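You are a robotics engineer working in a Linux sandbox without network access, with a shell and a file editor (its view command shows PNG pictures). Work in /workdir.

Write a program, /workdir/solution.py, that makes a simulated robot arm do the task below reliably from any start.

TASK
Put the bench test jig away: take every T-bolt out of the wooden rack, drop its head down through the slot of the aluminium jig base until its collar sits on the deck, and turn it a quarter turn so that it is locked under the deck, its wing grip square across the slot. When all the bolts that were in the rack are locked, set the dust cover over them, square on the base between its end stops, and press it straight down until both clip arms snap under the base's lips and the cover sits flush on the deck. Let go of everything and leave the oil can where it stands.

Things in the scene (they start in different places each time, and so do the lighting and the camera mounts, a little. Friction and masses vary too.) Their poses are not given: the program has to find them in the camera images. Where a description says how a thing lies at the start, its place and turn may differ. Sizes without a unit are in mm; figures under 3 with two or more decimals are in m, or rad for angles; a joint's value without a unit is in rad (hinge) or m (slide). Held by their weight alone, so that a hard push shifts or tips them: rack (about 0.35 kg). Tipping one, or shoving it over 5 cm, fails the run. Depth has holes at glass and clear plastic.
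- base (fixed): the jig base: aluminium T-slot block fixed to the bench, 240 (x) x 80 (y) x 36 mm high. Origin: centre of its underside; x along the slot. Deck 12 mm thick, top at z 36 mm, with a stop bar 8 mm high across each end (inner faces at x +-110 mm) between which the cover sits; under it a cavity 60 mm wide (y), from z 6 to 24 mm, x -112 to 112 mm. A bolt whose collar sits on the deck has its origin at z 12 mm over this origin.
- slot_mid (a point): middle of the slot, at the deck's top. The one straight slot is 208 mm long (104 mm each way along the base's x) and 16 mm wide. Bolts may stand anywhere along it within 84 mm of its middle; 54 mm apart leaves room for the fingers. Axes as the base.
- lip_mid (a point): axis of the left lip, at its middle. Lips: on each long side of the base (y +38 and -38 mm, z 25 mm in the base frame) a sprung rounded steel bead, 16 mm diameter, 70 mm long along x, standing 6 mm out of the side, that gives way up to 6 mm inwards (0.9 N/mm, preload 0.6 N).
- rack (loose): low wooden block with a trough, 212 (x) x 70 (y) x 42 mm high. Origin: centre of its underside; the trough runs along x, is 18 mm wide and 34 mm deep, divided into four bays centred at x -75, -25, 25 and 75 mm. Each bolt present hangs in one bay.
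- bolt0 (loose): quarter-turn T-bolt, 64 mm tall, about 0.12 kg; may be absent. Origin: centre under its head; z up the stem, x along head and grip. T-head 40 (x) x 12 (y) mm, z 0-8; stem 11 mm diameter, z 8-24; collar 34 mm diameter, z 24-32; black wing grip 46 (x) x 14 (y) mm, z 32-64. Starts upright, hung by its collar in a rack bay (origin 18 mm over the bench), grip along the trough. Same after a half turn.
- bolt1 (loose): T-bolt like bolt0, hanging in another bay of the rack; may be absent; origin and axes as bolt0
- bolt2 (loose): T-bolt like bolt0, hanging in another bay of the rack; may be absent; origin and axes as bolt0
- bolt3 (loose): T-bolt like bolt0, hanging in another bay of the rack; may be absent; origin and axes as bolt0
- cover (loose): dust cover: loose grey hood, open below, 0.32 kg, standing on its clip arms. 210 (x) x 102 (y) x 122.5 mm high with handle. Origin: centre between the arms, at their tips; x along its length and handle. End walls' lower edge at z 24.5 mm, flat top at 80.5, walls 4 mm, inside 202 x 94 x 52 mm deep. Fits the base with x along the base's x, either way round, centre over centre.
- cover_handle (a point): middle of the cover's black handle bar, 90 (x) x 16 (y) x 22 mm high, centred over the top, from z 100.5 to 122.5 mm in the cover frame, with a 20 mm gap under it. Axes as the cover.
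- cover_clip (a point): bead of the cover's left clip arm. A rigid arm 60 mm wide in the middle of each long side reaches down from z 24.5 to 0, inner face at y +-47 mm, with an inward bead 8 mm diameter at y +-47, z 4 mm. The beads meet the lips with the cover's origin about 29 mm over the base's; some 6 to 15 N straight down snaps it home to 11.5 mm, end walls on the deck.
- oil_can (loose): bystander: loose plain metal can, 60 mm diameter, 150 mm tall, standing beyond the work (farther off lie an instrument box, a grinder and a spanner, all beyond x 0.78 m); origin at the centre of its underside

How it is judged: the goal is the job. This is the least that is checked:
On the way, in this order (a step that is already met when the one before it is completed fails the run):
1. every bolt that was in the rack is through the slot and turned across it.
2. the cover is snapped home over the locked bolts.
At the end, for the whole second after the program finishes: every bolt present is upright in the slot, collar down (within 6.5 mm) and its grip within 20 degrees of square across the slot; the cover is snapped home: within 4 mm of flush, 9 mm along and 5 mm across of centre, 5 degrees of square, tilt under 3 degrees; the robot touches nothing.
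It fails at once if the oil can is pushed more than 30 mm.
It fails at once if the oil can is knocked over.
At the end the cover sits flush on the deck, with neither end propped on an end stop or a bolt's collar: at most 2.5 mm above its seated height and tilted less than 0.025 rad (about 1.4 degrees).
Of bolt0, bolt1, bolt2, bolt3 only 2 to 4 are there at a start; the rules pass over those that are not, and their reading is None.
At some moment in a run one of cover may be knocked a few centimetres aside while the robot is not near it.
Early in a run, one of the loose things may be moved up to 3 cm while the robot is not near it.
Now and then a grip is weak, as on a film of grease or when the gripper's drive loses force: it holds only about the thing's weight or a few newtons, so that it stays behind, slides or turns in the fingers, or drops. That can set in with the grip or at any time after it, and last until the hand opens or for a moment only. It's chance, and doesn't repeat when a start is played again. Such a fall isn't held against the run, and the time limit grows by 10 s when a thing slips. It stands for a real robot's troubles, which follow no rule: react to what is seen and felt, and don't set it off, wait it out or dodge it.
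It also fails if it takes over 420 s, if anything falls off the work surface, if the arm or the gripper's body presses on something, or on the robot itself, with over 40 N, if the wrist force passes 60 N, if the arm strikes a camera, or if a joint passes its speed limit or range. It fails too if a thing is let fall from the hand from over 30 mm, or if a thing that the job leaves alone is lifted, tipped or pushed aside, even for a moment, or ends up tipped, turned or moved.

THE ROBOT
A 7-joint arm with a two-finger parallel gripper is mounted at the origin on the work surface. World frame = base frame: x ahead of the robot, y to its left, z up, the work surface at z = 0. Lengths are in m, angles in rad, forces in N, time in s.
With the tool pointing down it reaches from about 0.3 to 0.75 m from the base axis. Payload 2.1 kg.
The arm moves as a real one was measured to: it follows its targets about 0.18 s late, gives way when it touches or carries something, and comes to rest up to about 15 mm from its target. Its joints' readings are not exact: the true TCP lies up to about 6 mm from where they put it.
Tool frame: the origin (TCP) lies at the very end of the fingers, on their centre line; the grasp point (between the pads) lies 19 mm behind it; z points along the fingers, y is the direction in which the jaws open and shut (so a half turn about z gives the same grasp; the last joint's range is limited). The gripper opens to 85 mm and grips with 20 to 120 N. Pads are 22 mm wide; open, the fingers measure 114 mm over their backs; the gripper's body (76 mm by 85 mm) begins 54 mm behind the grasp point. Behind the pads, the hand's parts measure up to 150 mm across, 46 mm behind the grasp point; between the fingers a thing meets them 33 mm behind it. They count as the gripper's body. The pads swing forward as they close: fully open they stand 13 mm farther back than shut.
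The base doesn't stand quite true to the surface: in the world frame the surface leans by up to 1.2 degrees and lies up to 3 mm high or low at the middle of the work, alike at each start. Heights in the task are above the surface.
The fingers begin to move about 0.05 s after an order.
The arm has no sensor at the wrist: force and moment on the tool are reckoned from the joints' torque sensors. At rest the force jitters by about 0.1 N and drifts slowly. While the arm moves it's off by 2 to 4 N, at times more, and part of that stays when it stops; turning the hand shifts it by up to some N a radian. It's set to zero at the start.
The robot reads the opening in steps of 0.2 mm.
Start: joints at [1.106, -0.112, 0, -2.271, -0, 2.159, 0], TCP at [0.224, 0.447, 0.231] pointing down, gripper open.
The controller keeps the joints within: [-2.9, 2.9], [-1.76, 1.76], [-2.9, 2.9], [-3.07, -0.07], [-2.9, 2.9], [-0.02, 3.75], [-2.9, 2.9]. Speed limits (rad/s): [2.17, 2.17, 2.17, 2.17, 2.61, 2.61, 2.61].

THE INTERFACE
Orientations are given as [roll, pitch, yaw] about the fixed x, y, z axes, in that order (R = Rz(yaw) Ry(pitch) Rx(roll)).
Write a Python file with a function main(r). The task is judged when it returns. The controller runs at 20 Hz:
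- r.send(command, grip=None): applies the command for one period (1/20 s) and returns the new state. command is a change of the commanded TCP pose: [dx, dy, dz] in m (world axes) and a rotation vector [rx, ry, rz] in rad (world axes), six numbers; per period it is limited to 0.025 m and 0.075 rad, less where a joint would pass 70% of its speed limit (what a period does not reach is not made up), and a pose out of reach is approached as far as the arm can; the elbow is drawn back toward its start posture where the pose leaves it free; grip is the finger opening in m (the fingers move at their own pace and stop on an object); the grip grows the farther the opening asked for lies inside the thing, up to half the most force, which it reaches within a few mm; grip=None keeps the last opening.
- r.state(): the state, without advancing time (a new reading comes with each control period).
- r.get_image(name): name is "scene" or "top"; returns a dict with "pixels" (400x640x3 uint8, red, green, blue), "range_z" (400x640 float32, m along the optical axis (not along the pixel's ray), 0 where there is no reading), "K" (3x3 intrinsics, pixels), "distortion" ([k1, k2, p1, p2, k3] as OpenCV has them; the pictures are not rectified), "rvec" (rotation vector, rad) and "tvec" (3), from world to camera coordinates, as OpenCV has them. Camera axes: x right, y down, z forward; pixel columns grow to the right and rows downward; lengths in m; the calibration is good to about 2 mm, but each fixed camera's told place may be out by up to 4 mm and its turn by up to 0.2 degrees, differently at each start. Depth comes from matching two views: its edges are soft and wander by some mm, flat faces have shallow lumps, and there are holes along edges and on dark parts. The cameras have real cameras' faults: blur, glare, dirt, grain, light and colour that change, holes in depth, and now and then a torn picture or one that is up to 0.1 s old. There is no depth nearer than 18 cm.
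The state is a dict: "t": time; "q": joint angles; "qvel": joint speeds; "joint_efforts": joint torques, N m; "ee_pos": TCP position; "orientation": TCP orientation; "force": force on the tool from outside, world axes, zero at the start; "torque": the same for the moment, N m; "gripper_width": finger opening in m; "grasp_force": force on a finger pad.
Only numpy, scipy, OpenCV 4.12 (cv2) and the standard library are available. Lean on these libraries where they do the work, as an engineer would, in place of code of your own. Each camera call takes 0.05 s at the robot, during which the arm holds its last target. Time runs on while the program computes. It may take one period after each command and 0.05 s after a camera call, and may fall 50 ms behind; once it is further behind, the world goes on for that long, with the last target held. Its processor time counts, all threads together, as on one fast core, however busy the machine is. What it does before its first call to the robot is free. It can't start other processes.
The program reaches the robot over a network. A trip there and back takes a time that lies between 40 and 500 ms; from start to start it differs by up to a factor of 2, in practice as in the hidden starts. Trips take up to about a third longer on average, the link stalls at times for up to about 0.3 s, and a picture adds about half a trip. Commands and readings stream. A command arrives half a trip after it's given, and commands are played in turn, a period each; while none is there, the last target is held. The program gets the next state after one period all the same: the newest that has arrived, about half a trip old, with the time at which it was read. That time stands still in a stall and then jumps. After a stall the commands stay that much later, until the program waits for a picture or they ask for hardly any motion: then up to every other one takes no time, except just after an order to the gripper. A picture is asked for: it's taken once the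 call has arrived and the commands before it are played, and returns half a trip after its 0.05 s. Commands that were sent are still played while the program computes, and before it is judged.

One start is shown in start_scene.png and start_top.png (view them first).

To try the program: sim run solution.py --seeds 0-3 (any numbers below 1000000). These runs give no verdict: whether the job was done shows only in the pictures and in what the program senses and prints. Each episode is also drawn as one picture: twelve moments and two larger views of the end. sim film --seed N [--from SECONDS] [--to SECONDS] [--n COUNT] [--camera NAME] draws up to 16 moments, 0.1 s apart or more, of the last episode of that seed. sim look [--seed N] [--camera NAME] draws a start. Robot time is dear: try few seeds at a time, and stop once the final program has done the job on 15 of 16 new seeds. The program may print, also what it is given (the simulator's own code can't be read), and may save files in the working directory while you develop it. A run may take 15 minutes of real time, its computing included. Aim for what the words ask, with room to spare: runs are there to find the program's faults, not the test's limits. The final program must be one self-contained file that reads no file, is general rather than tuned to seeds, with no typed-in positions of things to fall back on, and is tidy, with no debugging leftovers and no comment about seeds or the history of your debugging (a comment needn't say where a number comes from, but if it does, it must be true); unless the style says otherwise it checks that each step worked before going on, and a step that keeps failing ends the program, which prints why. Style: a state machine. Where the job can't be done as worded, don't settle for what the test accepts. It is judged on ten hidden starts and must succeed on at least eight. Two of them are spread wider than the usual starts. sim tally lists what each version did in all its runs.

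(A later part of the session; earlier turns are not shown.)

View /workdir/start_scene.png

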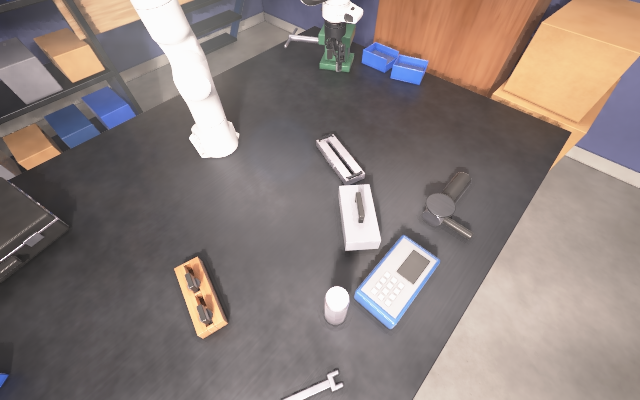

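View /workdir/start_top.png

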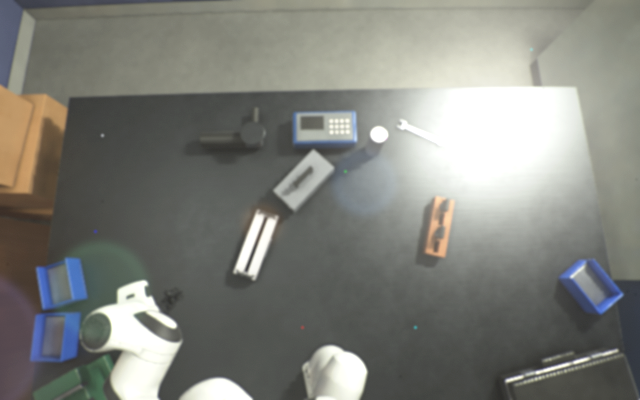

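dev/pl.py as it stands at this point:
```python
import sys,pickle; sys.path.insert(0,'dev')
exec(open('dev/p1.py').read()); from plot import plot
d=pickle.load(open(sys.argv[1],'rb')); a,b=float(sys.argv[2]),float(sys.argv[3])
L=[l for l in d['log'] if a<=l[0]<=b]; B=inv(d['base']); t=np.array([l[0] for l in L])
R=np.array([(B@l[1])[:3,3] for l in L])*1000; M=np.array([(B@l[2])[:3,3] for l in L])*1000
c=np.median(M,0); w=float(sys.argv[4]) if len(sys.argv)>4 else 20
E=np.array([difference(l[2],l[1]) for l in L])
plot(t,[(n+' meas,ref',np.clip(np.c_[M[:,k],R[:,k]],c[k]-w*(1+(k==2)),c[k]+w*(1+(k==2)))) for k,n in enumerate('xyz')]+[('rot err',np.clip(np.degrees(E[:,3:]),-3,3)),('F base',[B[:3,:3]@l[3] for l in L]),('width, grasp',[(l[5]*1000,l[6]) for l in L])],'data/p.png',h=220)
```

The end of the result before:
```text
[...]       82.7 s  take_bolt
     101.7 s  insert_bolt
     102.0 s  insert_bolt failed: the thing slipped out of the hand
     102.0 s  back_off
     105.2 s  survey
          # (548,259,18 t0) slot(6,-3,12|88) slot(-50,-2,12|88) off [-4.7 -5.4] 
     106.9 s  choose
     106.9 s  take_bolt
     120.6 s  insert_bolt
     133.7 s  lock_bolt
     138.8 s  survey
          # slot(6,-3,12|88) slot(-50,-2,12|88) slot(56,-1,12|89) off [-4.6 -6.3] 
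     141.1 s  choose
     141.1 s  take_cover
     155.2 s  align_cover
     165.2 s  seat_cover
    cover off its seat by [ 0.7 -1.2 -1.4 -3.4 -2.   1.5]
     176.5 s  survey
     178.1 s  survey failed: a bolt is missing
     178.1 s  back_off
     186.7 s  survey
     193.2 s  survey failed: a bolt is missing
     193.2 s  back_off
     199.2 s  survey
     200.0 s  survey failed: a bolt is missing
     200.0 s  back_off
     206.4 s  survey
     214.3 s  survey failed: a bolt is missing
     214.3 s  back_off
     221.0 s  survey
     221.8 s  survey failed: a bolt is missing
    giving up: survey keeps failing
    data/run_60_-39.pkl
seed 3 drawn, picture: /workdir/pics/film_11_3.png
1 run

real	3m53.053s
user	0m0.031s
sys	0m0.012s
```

View /workdir/pics/film_11_3.png

```bash
cd /workdir; python3 dev/pl.py data/run_60_-39.pkl 21 42; cp data/p.png data/p1.png; python3 dev/pl.py data/run_60_-39.pkl 162 177;  cp data/p.png data/p2.png; python3 dev/pl.py data/run_60_-39.pkl 92 106
```

View /workdir/data/p1.png

View /workdir/data/p2.png

View /workdir/data/p.png

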